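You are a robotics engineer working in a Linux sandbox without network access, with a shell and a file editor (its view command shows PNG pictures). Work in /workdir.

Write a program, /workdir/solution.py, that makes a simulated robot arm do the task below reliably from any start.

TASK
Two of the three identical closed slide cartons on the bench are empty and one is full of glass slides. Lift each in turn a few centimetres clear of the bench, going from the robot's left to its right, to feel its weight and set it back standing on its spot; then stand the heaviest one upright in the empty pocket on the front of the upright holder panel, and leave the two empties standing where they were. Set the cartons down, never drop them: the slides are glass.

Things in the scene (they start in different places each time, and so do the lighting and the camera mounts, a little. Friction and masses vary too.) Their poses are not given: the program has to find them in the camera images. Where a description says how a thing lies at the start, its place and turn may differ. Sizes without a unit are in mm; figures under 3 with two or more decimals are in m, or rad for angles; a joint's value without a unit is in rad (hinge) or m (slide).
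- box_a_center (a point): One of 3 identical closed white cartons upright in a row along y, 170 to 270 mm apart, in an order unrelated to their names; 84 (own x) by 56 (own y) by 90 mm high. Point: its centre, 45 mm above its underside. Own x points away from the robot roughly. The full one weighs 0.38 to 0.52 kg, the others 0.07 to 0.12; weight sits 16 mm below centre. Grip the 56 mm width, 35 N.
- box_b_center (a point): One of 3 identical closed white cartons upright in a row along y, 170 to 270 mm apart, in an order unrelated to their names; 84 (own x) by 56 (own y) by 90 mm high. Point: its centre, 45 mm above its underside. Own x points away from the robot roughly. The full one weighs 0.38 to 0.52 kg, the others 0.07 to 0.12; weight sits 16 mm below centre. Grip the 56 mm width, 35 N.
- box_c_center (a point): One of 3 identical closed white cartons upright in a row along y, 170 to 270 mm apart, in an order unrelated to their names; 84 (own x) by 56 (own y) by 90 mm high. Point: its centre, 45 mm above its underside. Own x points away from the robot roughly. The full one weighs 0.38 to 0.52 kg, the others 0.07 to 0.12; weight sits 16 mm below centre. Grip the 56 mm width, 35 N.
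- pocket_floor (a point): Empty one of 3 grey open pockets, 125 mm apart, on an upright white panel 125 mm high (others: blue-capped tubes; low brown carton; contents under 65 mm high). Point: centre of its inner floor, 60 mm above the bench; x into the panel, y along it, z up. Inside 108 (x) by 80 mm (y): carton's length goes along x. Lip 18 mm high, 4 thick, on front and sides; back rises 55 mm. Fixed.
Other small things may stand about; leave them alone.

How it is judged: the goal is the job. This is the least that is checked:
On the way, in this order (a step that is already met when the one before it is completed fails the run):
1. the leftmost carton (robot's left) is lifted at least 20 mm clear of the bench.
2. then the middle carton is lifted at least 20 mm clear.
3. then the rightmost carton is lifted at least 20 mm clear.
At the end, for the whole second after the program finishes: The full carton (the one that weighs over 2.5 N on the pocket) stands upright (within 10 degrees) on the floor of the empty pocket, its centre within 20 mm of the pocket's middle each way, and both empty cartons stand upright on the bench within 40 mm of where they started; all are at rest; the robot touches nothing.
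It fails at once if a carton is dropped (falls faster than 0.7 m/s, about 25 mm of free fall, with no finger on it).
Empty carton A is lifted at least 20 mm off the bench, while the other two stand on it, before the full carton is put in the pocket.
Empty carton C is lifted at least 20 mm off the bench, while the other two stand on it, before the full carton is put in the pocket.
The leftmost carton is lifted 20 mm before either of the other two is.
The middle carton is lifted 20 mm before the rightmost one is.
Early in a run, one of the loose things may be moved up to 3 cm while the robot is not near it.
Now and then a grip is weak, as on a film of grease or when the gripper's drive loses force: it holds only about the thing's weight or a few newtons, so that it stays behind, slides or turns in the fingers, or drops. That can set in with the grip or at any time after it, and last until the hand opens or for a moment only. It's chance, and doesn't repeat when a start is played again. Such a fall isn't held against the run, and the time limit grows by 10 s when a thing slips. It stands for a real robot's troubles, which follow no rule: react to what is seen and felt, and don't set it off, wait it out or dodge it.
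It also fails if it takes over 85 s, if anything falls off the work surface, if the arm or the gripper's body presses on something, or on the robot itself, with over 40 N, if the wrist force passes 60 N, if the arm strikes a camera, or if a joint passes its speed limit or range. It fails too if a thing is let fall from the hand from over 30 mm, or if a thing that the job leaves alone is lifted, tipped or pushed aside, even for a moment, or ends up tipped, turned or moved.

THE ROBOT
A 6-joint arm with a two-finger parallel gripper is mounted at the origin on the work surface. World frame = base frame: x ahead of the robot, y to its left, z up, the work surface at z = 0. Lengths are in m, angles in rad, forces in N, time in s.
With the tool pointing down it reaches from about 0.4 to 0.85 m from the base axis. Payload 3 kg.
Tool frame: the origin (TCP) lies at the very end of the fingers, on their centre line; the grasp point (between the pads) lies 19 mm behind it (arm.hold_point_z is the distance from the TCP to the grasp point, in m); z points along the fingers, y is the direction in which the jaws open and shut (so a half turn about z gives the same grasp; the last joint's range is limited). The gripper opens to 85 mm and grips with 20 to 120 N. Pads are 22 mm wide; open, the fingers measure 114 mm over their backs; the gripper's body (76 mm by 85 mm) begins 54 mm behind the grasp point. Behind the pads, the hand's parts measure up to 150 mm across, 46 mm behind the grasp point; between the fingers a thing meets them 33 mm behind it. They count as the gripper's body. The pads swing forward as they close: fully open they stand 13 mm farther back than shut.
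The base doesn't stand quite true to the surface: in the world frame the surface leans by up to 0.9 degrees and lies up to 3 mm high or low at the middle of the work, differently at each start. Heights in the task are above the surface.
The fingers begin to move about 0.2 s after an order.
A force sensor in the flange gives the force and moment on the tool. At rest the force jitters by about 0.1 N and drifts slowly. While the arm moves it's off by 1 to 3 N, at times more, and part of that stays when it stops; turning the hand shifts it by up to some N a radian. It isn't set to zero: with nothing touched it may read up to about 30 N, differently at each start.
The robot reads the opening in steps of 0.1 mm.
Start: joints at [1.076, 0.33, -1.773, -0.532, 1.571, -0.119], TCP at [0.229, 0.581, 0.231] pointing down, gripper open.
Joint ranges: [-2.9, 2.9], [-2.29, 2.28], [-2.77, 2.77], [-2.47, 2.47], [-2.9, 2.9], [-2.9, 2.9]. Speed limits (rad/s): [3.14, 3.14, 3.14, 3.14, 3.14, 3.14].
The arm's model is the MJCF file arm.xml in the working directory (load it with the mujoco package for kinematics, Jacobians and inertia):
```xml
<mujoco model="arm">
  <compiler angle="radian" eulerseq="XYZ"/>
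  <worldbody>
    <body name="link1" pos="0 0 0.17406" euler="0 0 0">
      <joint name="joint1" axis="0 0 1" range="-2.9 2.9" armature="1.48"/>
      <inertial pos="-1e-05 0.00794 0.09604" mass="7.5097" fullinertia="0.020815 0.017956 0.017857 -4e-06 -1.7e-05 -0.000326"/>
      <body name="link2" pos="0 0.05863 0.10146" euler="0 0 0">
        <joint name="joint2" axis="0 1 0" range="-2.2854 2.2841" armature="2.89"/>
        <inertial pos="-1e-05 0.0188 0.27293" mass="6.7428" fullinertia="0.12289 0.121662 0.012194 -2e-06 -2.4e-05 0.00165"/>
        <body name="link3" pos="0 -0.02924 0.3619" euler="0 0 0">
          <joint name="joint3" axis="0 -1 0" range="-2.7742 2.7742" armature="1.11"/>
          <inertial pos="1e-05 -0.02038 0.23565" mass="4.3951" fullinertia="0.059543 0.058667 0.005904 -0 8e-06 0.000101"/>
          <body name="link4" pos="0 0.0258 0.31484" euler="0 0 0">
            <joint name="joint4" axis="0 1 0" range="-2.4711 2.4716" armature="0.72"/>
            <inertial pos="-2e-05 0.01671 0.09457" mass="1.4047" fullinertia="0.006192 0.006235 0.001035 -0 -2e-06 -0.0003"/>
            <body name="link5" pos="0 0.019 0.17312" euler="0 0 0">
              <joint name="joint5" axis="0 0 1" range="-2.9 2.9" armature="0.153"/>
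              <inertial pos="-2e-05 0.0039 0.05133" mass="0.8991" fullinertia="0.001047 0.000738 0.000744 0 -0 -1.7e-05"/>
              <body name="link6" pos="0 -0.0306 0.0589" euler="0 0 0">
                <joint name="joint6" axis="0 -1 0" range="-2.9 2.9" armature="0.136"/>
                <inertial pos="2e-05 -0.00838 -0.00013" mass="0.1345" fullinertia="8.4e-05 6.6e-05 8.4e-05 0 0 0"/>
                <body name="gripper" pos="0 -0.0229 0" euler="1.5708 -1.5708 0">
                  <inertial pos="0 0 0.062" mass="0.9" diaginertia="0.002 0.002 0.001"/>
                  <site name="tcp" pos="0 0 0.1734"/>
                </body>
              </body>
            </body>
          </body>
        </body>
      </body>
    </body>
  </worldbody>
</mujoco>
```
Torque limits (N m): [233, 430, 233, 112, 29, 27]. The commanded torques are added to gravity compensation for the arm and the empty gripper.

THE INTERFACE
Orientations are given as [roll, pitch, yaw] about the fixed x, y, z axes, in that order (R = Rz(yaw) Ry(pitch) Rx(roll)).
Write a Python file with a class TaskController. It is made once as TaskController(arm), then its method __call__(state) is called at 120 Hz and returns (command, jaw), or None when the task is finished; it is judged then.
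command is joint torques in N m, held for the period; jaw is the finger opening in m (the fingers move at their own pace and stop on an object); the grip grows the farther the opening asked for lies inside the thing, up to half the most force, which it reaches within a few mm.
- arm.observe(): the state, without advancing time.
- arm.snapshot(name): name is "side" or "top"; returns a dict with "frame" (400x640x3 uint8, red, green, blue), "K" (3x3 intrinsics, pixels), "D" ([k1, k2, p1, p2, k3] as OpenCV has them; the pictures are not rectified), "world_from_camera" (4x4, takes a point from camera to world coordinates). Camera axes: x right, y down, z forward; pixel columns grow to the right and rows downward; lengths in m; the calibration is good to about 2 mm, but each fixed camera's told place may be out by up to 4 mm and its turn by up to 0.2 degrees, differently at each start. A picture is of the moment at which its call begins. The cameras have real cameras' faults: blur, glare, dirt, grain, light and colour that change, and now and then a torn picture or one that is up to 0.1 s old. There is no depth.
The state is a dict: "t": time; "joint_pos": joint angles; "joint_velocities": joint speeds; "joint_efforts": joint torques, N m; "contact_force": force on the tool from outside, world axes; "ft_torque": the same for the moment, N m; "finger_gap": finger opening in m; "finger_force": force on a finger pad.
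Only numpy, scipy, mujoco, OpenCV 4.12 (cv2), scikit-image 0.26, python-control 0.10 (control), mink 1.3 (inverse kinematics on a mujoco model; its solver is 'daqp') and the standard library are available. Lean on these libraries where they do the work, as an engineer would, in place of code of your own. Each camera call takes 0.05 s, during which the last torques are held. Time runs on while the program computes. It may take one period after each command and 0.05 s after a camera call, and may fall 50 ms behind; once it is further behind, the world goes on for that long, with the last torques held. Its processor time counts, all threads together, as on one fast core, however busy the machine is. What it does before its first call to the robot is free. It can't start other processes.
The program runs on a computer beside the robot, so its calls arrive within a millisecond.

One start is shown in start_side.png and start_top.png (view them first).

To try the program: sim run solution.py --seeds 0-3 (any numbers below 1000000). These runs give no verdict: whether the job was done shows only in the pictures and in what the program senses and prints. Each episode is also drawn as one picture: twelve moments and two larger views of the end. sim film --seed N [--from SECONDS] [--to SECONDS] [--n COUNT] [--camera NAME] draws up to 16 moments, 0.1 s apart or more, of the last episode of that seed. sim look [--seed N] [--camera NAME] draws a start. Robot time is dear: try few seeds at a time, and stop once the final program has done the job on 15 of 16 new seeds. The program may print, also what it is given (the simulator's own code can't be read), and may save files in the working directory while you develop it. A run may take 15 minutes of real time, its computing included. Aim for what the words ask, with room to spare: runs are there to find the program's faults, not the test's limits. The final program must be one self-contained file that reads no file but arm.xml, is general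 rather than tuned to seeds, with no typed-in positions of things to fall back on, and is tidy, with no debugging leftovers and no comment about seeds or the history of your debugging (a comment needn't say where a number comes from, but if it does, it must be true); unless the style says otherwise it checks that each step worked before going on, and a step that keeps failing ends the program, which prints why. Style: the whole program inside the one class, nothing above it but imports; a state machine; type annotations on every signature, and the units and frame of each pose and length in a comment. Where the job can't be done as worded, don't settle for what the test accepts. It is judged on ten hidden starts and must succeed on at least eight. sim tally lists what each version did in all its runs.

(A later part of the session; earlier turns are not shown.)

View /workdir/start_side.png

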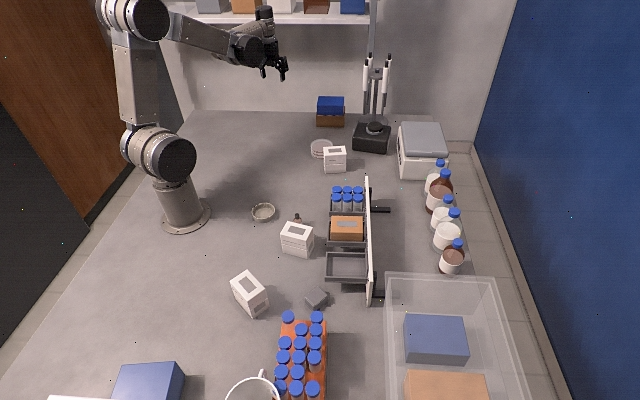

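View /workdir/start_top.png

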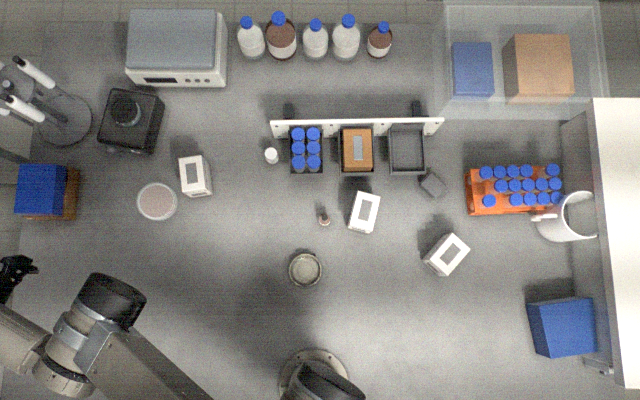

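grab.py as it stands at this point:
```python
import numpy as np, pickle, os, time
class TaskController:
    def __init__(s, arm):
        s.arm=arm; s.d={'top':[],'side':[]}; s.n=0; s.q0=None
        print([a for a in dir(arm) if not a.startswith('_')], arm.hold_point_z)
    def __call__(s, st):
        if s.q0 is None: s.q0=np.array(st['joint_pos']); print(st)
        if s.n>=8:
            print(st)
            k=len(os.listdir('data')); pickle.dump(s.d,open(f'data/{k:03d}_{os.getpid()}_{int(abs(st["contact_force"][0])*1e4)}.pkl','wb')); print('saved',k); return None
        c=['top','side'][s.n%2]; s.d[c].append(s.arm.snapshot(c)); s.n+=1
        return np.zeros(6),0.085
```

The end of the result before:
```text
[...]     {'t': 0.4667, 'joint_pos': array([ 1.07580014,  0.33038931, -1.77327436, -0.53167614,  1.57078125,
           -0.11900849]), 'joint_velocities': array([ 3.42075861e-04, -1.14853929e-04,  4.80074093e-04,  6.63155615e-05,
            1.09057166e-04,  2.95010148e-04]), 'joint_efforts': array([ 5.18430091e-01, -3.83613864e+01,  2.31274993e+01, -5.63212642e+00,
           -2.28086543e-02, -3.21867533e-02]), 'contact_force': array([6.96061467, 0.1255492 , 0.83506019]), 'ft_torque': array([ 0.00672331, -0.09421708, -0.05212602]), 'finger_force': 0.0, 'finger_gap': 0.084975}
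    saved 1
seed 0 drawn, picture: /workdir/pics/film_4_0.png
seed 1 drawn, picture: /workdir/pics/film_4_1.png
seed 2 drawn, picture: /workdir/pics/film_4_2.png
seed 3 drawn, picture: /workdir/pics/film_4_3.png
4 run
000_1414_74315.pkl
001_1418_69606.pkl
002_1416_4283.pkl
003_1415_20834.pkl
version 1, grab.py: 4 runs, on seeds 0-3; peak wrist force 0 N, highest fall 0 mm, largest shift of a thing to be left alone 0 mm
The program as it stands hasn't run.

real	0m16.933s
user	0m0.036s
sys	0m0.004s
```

```bash
cd /workdir; sed -i 's/; print(st)//; /^            print(st)$/d; /print(\[a for/d' grab.py; sed -i "s/print('saved',k)/print('saved',k,os.getpid())/" grab.py; sim run grab.py --seeds 4-23 | grep -E "^seed.*ran|saved" | paste - - > map.txt; cat map.txt; ls data
```

```text
seed 4: ran (1.77 s)	    saved 4 6355
seed 5: ran (1.77 s)	    saved 6 6359
seed 6: ran (1.77 s)	    saved 7 6358
seed 7: ran (1.77 s)	    saved 5 6360
seed 8: ran (1.77 s)	    saved 8 8430
seed 9: ran (1.77 s)	    saved 10 8433
seed 10: ran (1.77 s)	    saved 11 8436
seed 11: ran (1.77 s)	    saved 9 8439
seed 12: ran (1.77 s)	    saved 12 10351
seed 13: ran (1.77 s)	    saved 15 10558
seed 14: ran (1.77 s)	    saved 13 10560
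seed 15: ran (1.77 s)	    saved 14 10564
seed 16: ran (1.77 s)	    saved 16 12263
seed 17: ran (1.77 s)	    saved 17 12605
seed 18: ran (1.77 s)	    saved 18 12635
seed 19: ran (1.77 s)	    saved 19 12639
seed 20: ran (1.77 s)	    saved 20 14155
seed 21: ran (1.77 s)	    saved 22 14496
seed 22: ran (1.77 s)	    saved 21 14780
seed 23: ran (1.77 s)	    saved 23 14818
000_1414_74315.pkl
001_1418_69606.pkl
002_1416_4283.pkl
003_1415_20834.pkl
004_6355_169281.pkl
005_6360_41362.pkl
006_6359_30488.pkl
007_6358_76028.pkl
008_8430_4328.pkl
009_8439_113677.pkl
010_8433_76176.pkl
011_8436_49861.pkl
012_10351_61348.pkl
013_10560_95477.pkl
014_10564_31473.pkl
015_10558_37295.pkl
016_12263_85305.pkl
017_12605_188379.pkl
018_12635_80928.pkl
019_12639_61882.pkl
020_14155_161441.pkl
021_14780_61251.pkl
022_14496_94865.pkl
023_14818_195520.pkl
```

```bash
cd /workdir; python - <<'E'
import os,glob,pickle,numpy as np,cv2
m={0:0,3:1,2:2,1:3}
for l in open('map.txt'):
    w=l.split(); m[int(w[-2])]=int(w[1][:-1])
for k,s in m.items(): os.rename(glob.glob(f'data/{k:03d}_*')[0],f'data/s{s}.pkl')
D=[pickle.load(open(f'data/s{s}.pkl','rb')) for s in range(24)]
np.set_printoptions(precision=3,suppress=True)
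for d in D[:2]:
  for c in d: print(c,{k:v for k,v in d[c][0].items() if k!='frame'})
for j in range(2):
  im=[d['top'][0]['frame'][:,:,::-1] for d in D[12*j:12*j+12]]
  cv2.imwrite(f'm{j}.png',np.vstack([np.hstack(im[i:i+3]) for i in range(0,12,3)]))
E
```

View /workdir/m0.png

View /workdir/m1.png

```text
top {'K': array([[489.59,   0.  , 316.41],
       [  0.  , 489.59, 177.19],
       [  0.  ,   0.  ,   1.  ]]), 'D': array([0., 0., 0., 0., 0.]), 'world_from_camera': array([[-0.023, -0.977,  0.21 ,  0.25 ],
       [-1.   ,  0.025,  0.005, -0.023],
       [-0.01 , -0.21 , -0.978,  1.244],
       [ 0.   ,  0.   ,  0.   ,  1.   ]])}
side {'K': array([[359.5  ,   0.   , 327.539],
       [  0.   , 359.111, 200.   ],
       [  0.   ,   0.   ,   1.   ]]), 'D': array([-0.055,  0.064,  0.   , -0.   , -0.021]), 'world_from_camera': array([[ 0.993,  0.085, -0.078,  0.589],
       [ 0.114, -0.683,  0.722, -0.835],
       [ 0.008, -0.726, -0.688,  0.872],
       [ 0.   ,  0.   ,  0.   ,  1.   ]])}
top {'K': array([[489.59,   0.  , 316.41],
       [  0.  , 489.59, 177.19],
       [  0.  ,   0.  ,   1.  ]]), 'D': array([0., 0., 0., 0., 0.]), 'world_from_camera': array([[-0.039, -0.978,  0.206,  0.251],
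       [-0.999,  0.04 , -0.001, -0.002],
       [-0.007, -0.206, -0.979,  1.267],
       [ 0.   ,  0.   ,  0.   ,  1.   ]])}
side {'K': array([[359.5  ,   0.   , 327.539],
       [  0.   , 359.111, 200.   ],
       [  0.   ,   0.   ,   1.   ]]), 'D': array([-0.055,  0.064,  0.   , -0.   , -0.021]), 'world_from_camera': array([[ 0.995,  0.04 , -0.087,  0.6  ],
       [ 0.091, -0.701,  0.708, -0.812],
       [-0.033, -0.712, -0.701,  0.89 ],
       [ 0.   ,  0.   ,  0.   ,  1.   ]])}
```

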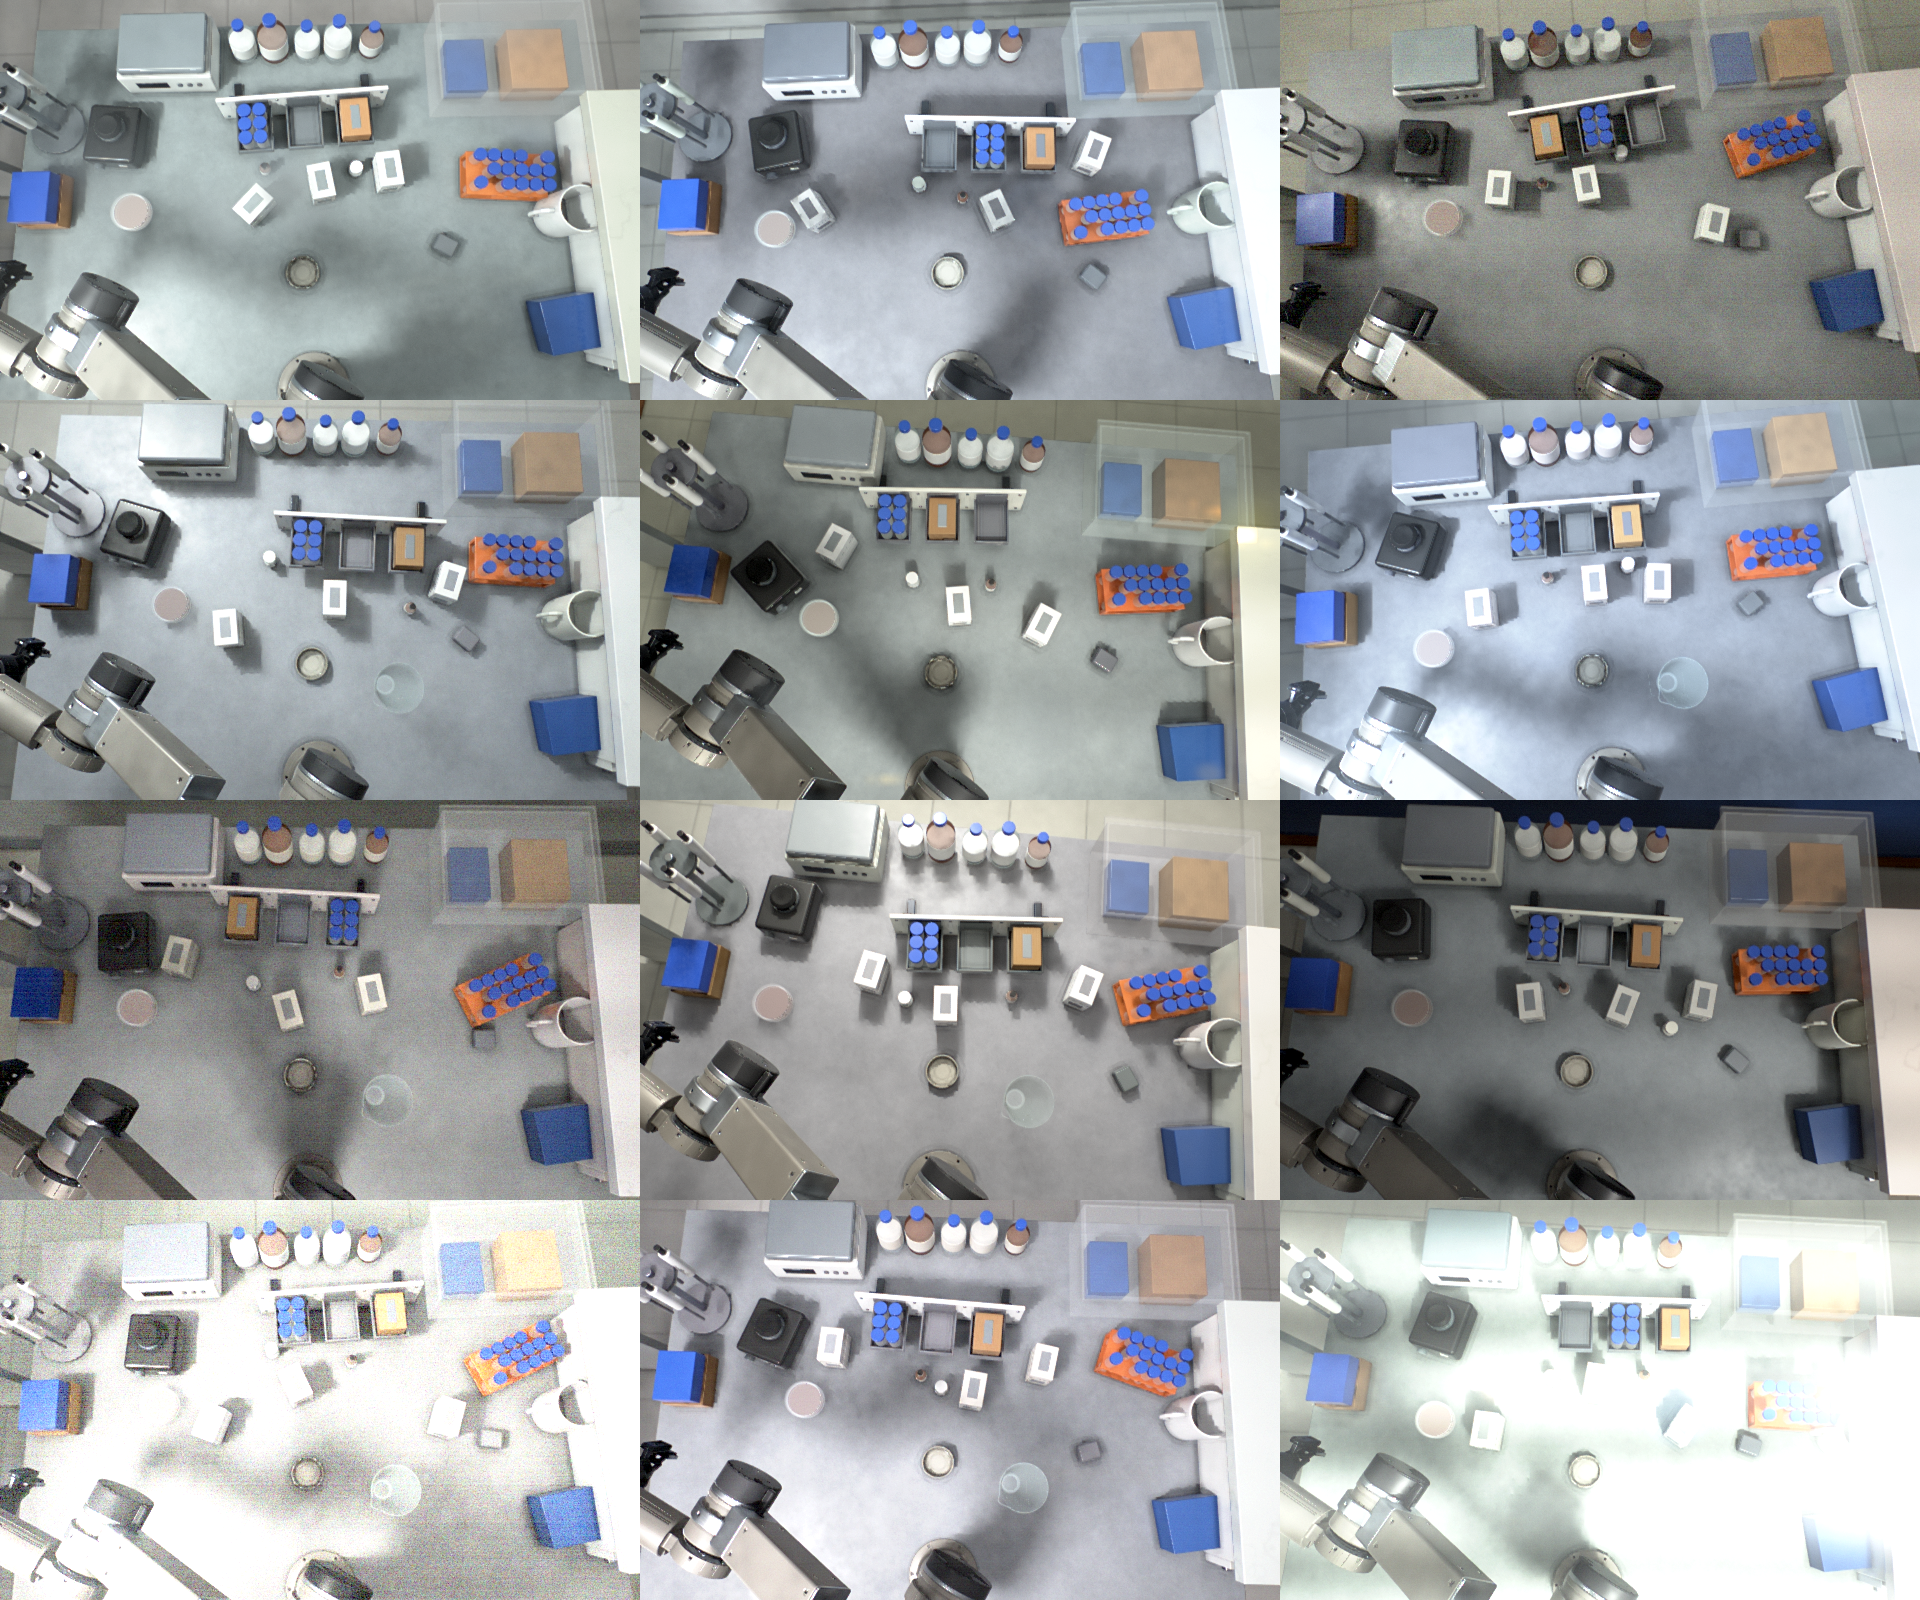

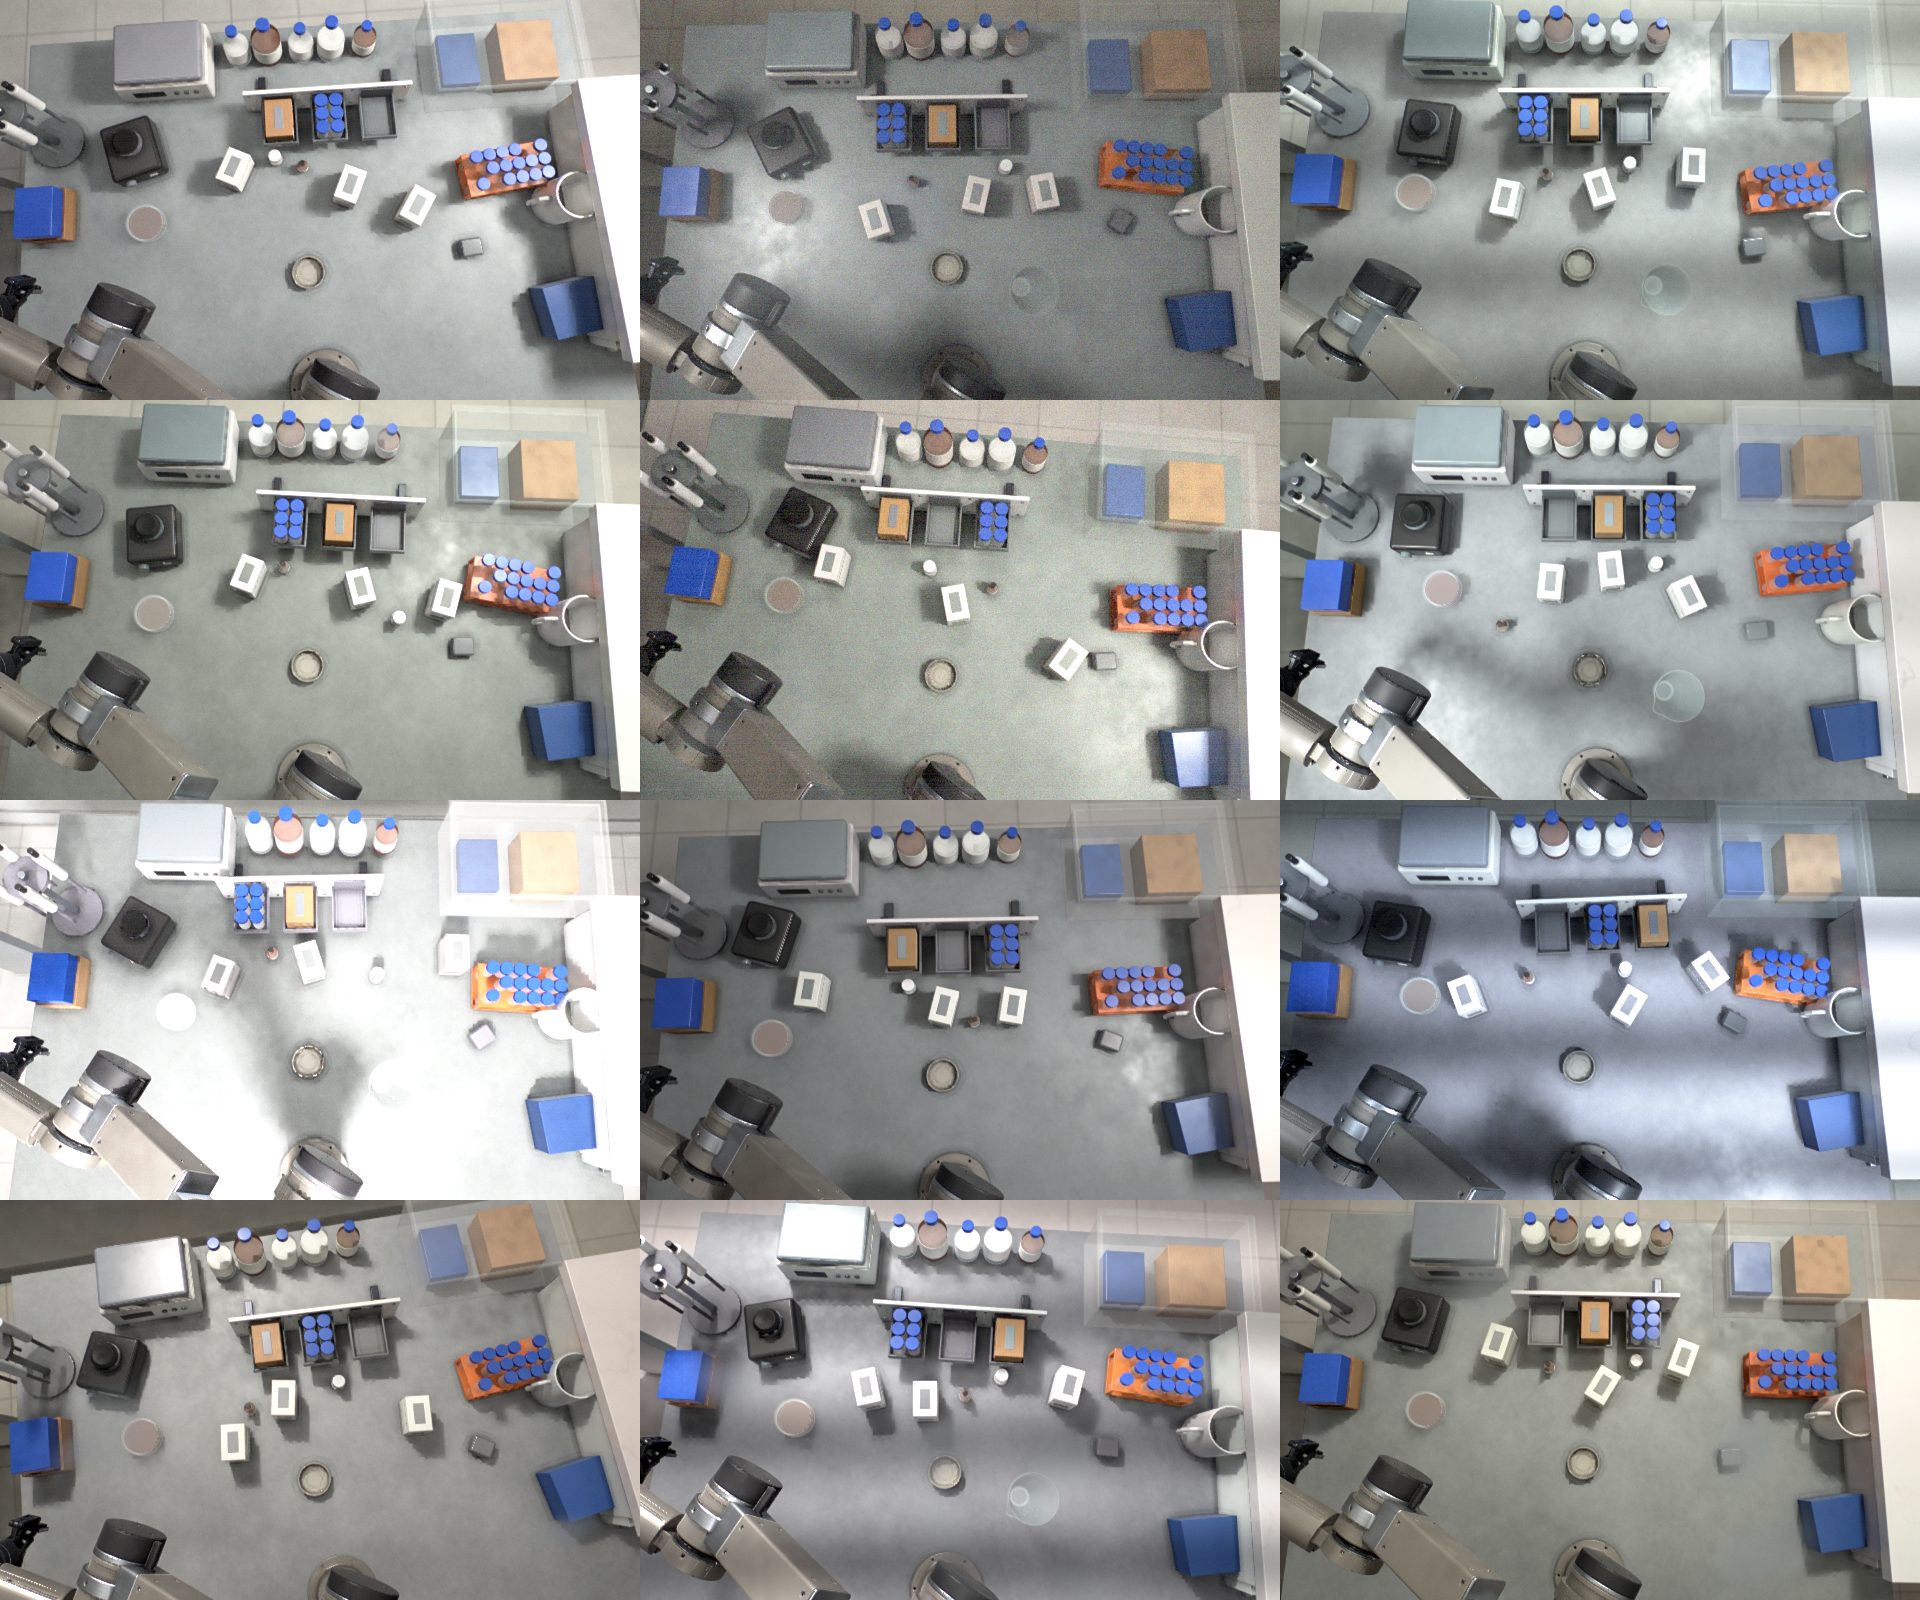

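```bash
cd /workdir; python - <<'E'
import pickle,numpy as np,cv2
D=[pickle.load(open(f'data/s{s}.pkl','rb')) for s in range(24)]
for s,d in enumerate(D): print(s,[[int(f['frame'].mean()) for f in d[c]] for c in d])
avg=lambda d,c:np.mean([f['frame'] for f in d[c]],0).astype(np.uint8)[:,:,::-1]
im=[avg(d,'side')[100:360,190:450] for d in D]
cv2.imwrite('m0.png',np.vstack([np.hstack(im[i:i+6]) for i in range(0,24,6)]))
z=lambda a:cv2.resize(a,None,fx=4,fy=4,interpolation=cv2.INTER_CUBIC)
cv2.imwrite('m1.png',np.hstack([z(avg(D[19],'top')[60:280,150:410]),z(avg(D[19],'side')[110:330,270:440])]))
E
```

View /workdir/m0.png

View /workdir/m1.png

```text
0 [[159, 159, 159, 159], [105, 105, 105, 105]]
1 [[160, 160, 160, 160], [129, 129, 128, 129]]
2 [[124, 125, 125, 125], [102, 102, 102, 102]]
3 [[156, 156, 156, 156], [87, 87, 87, 87]]
4 [[134, 135, 134, 135], [84, 84, 83, 84]]
5 [[171, 171, 171, 171], [150, 150, 150, 150]]
6 [[128, 127, 128, 127], [76, 76, 77, 77]]
7 [[154, 154, 154, 154], [132, 132, 132, 132]]
8 [[92, 92, 92, 91], [108, 108, 108, 108]]
9 [[217, 217, 216, 216], [101, 101, 101, 101]]
10 [[174, 174, 174, 174], [92, 92, 92, 92]]
11 [[220, 220, 219, 221], [126, 126, 124, 125]]
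12 [[152, 152, 152, 152], [92, 91, 93, 92]]
13 [[122, 122, 122, 122], [84, 84, 84, 84]]
14 [[147, 151, 149, 153], [140, 140, 140, 140]]
15 [[151, 151, 151, 151], [100, 100, 100, 100]]
16 [[154, 154, 154, 154], [111, 111, 111, 111]]
17 [[157, 156, 157, 155], [102, 102, 102, 102]]
18 [[213, 213, 213, 213], [154, 154, 154, 154]]
19 [[123, 123, 123, 123], [103, 103, 103, 103]]
20 [[140, 139, 139, 141], [87, 87, 87, 87]]
21 [[134, 134, 134, 134], [104, 104, 104, 104]]
22 [[143, 142, 142, 143], [109, 108, 109, 109]]
23 [[132, 132, 132, 132], [107, 107, 107, 107]]
```

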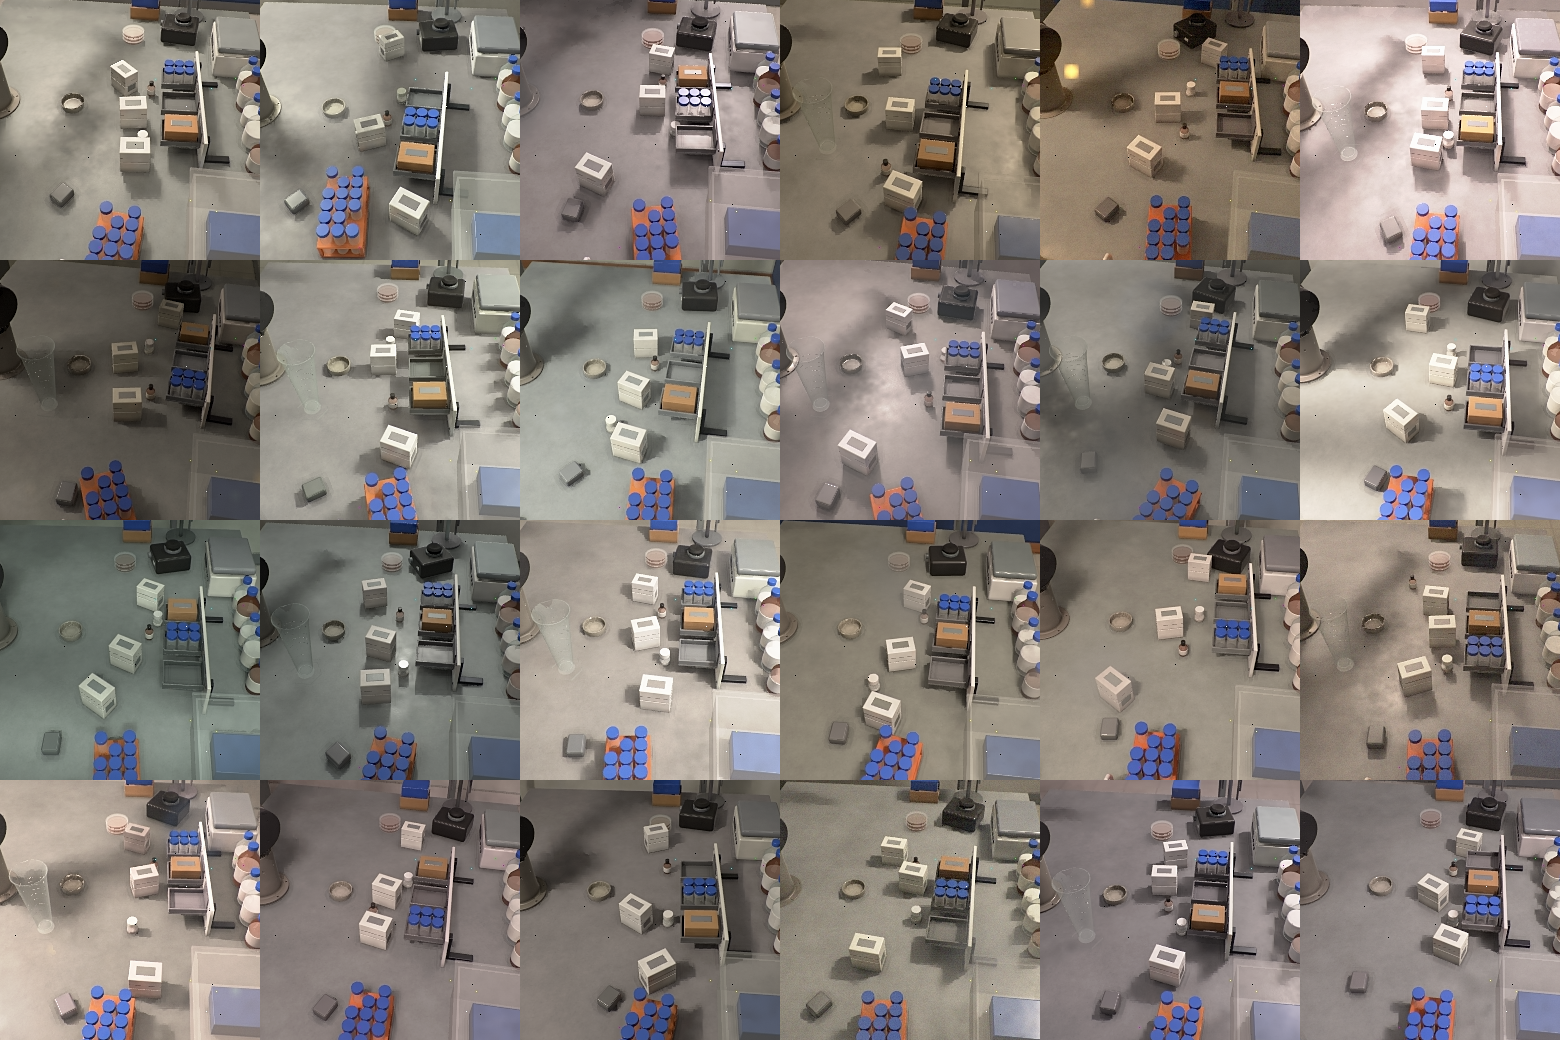

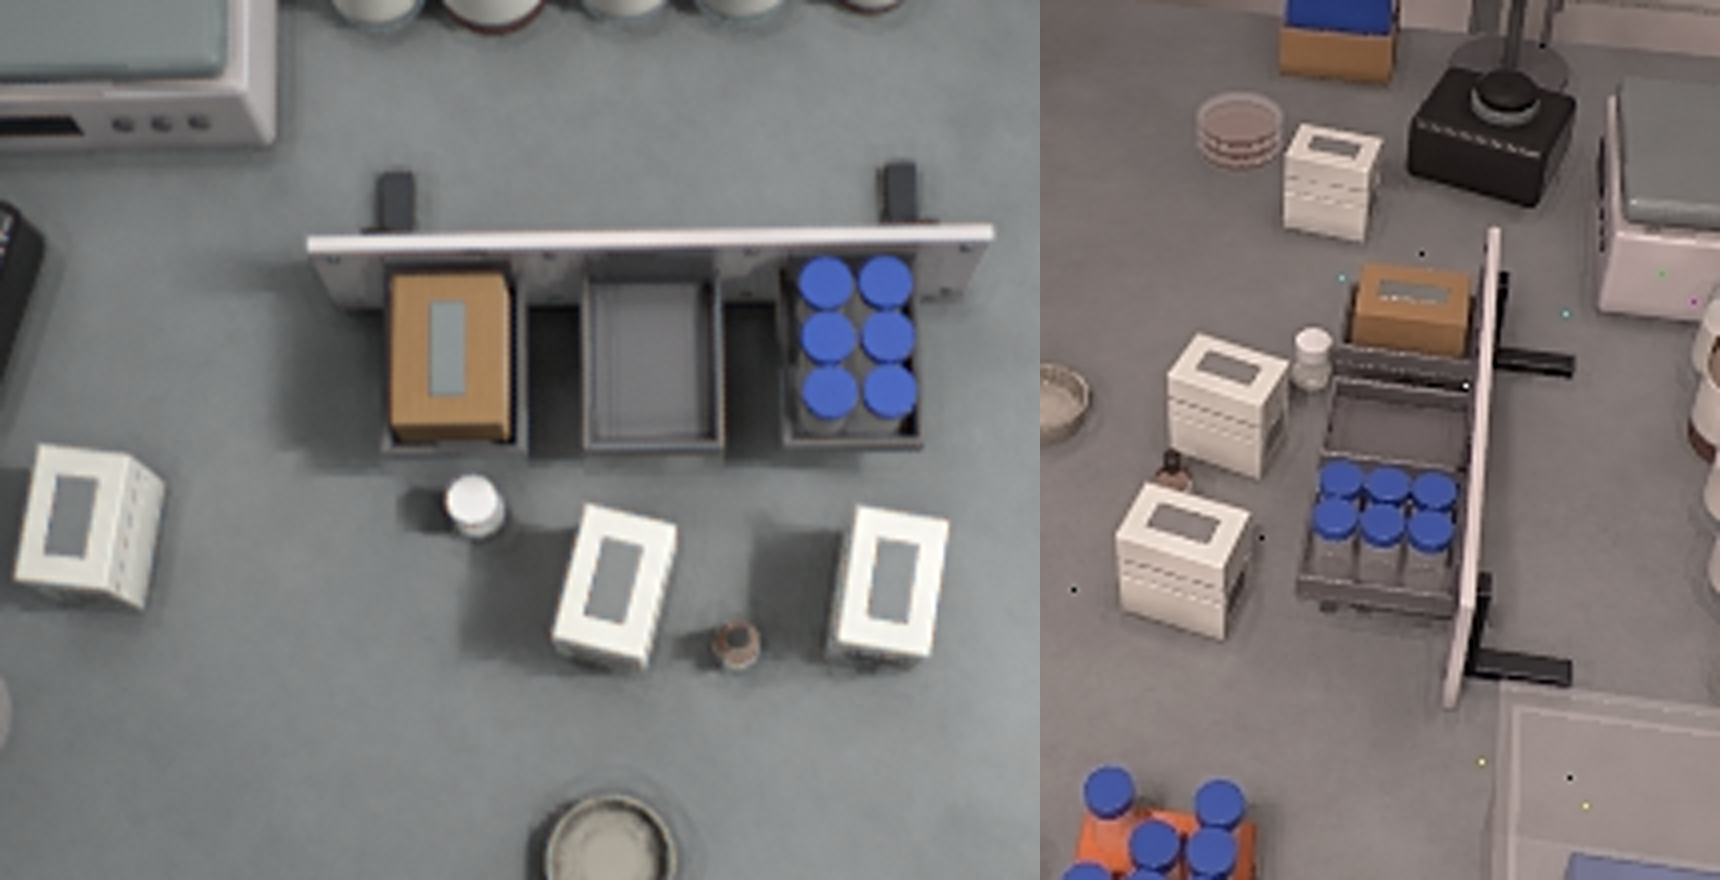

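```bash
cd /workdir; cat > util.py <<'E'
import pickle,numpy as np,cv2
def load(s):
    d=pickle.load(open(f'data/s{s}.pkl','rb')); o={}
    for c in d:
        o[c]=dict(d[c][0]); o[c]['frame']=np.mean([f['frame'] for f in d[c]],0).astype(np.float32)
    return o
def proj(v,P):
    T=np.linalg.inv(v['world_from_camera'])
    return cv2.projectPoints(P.reshape(-1,3),cv2.Rodrigues(T[:3,:3])[0],T[:3,3],v['K'],v['D'])[0].reshape(P.shape[:-1]+(2,)).astype(np.float32)
def rect(v,z,x0,x1,y0,y1,r):
    X,Y=np.meshgrid(np.arange(x1,x0,-r),np.arange(y1,y0,-r),indexing='ij')
    uv=proj(v,np.stack([X,Y,X*0+z],-1))
    return cv2.remap(v['frame'],uv,None,cv2.INTER_CUBIC)
E
python - <<'E'
from util import *
d=load(19)
rows=[np.hstack([rect(d[c],z,.4,.78,-.3,.2,.0005)[:760,:1000] for c in d]) for z in (.125,.078)]
cv2.imwrite('m0.png',np.clip(np.vstack(rows)*1.2,0,255)[:,:,::-1].astype(np.uint8))
E
```

View /workdir/m0.png

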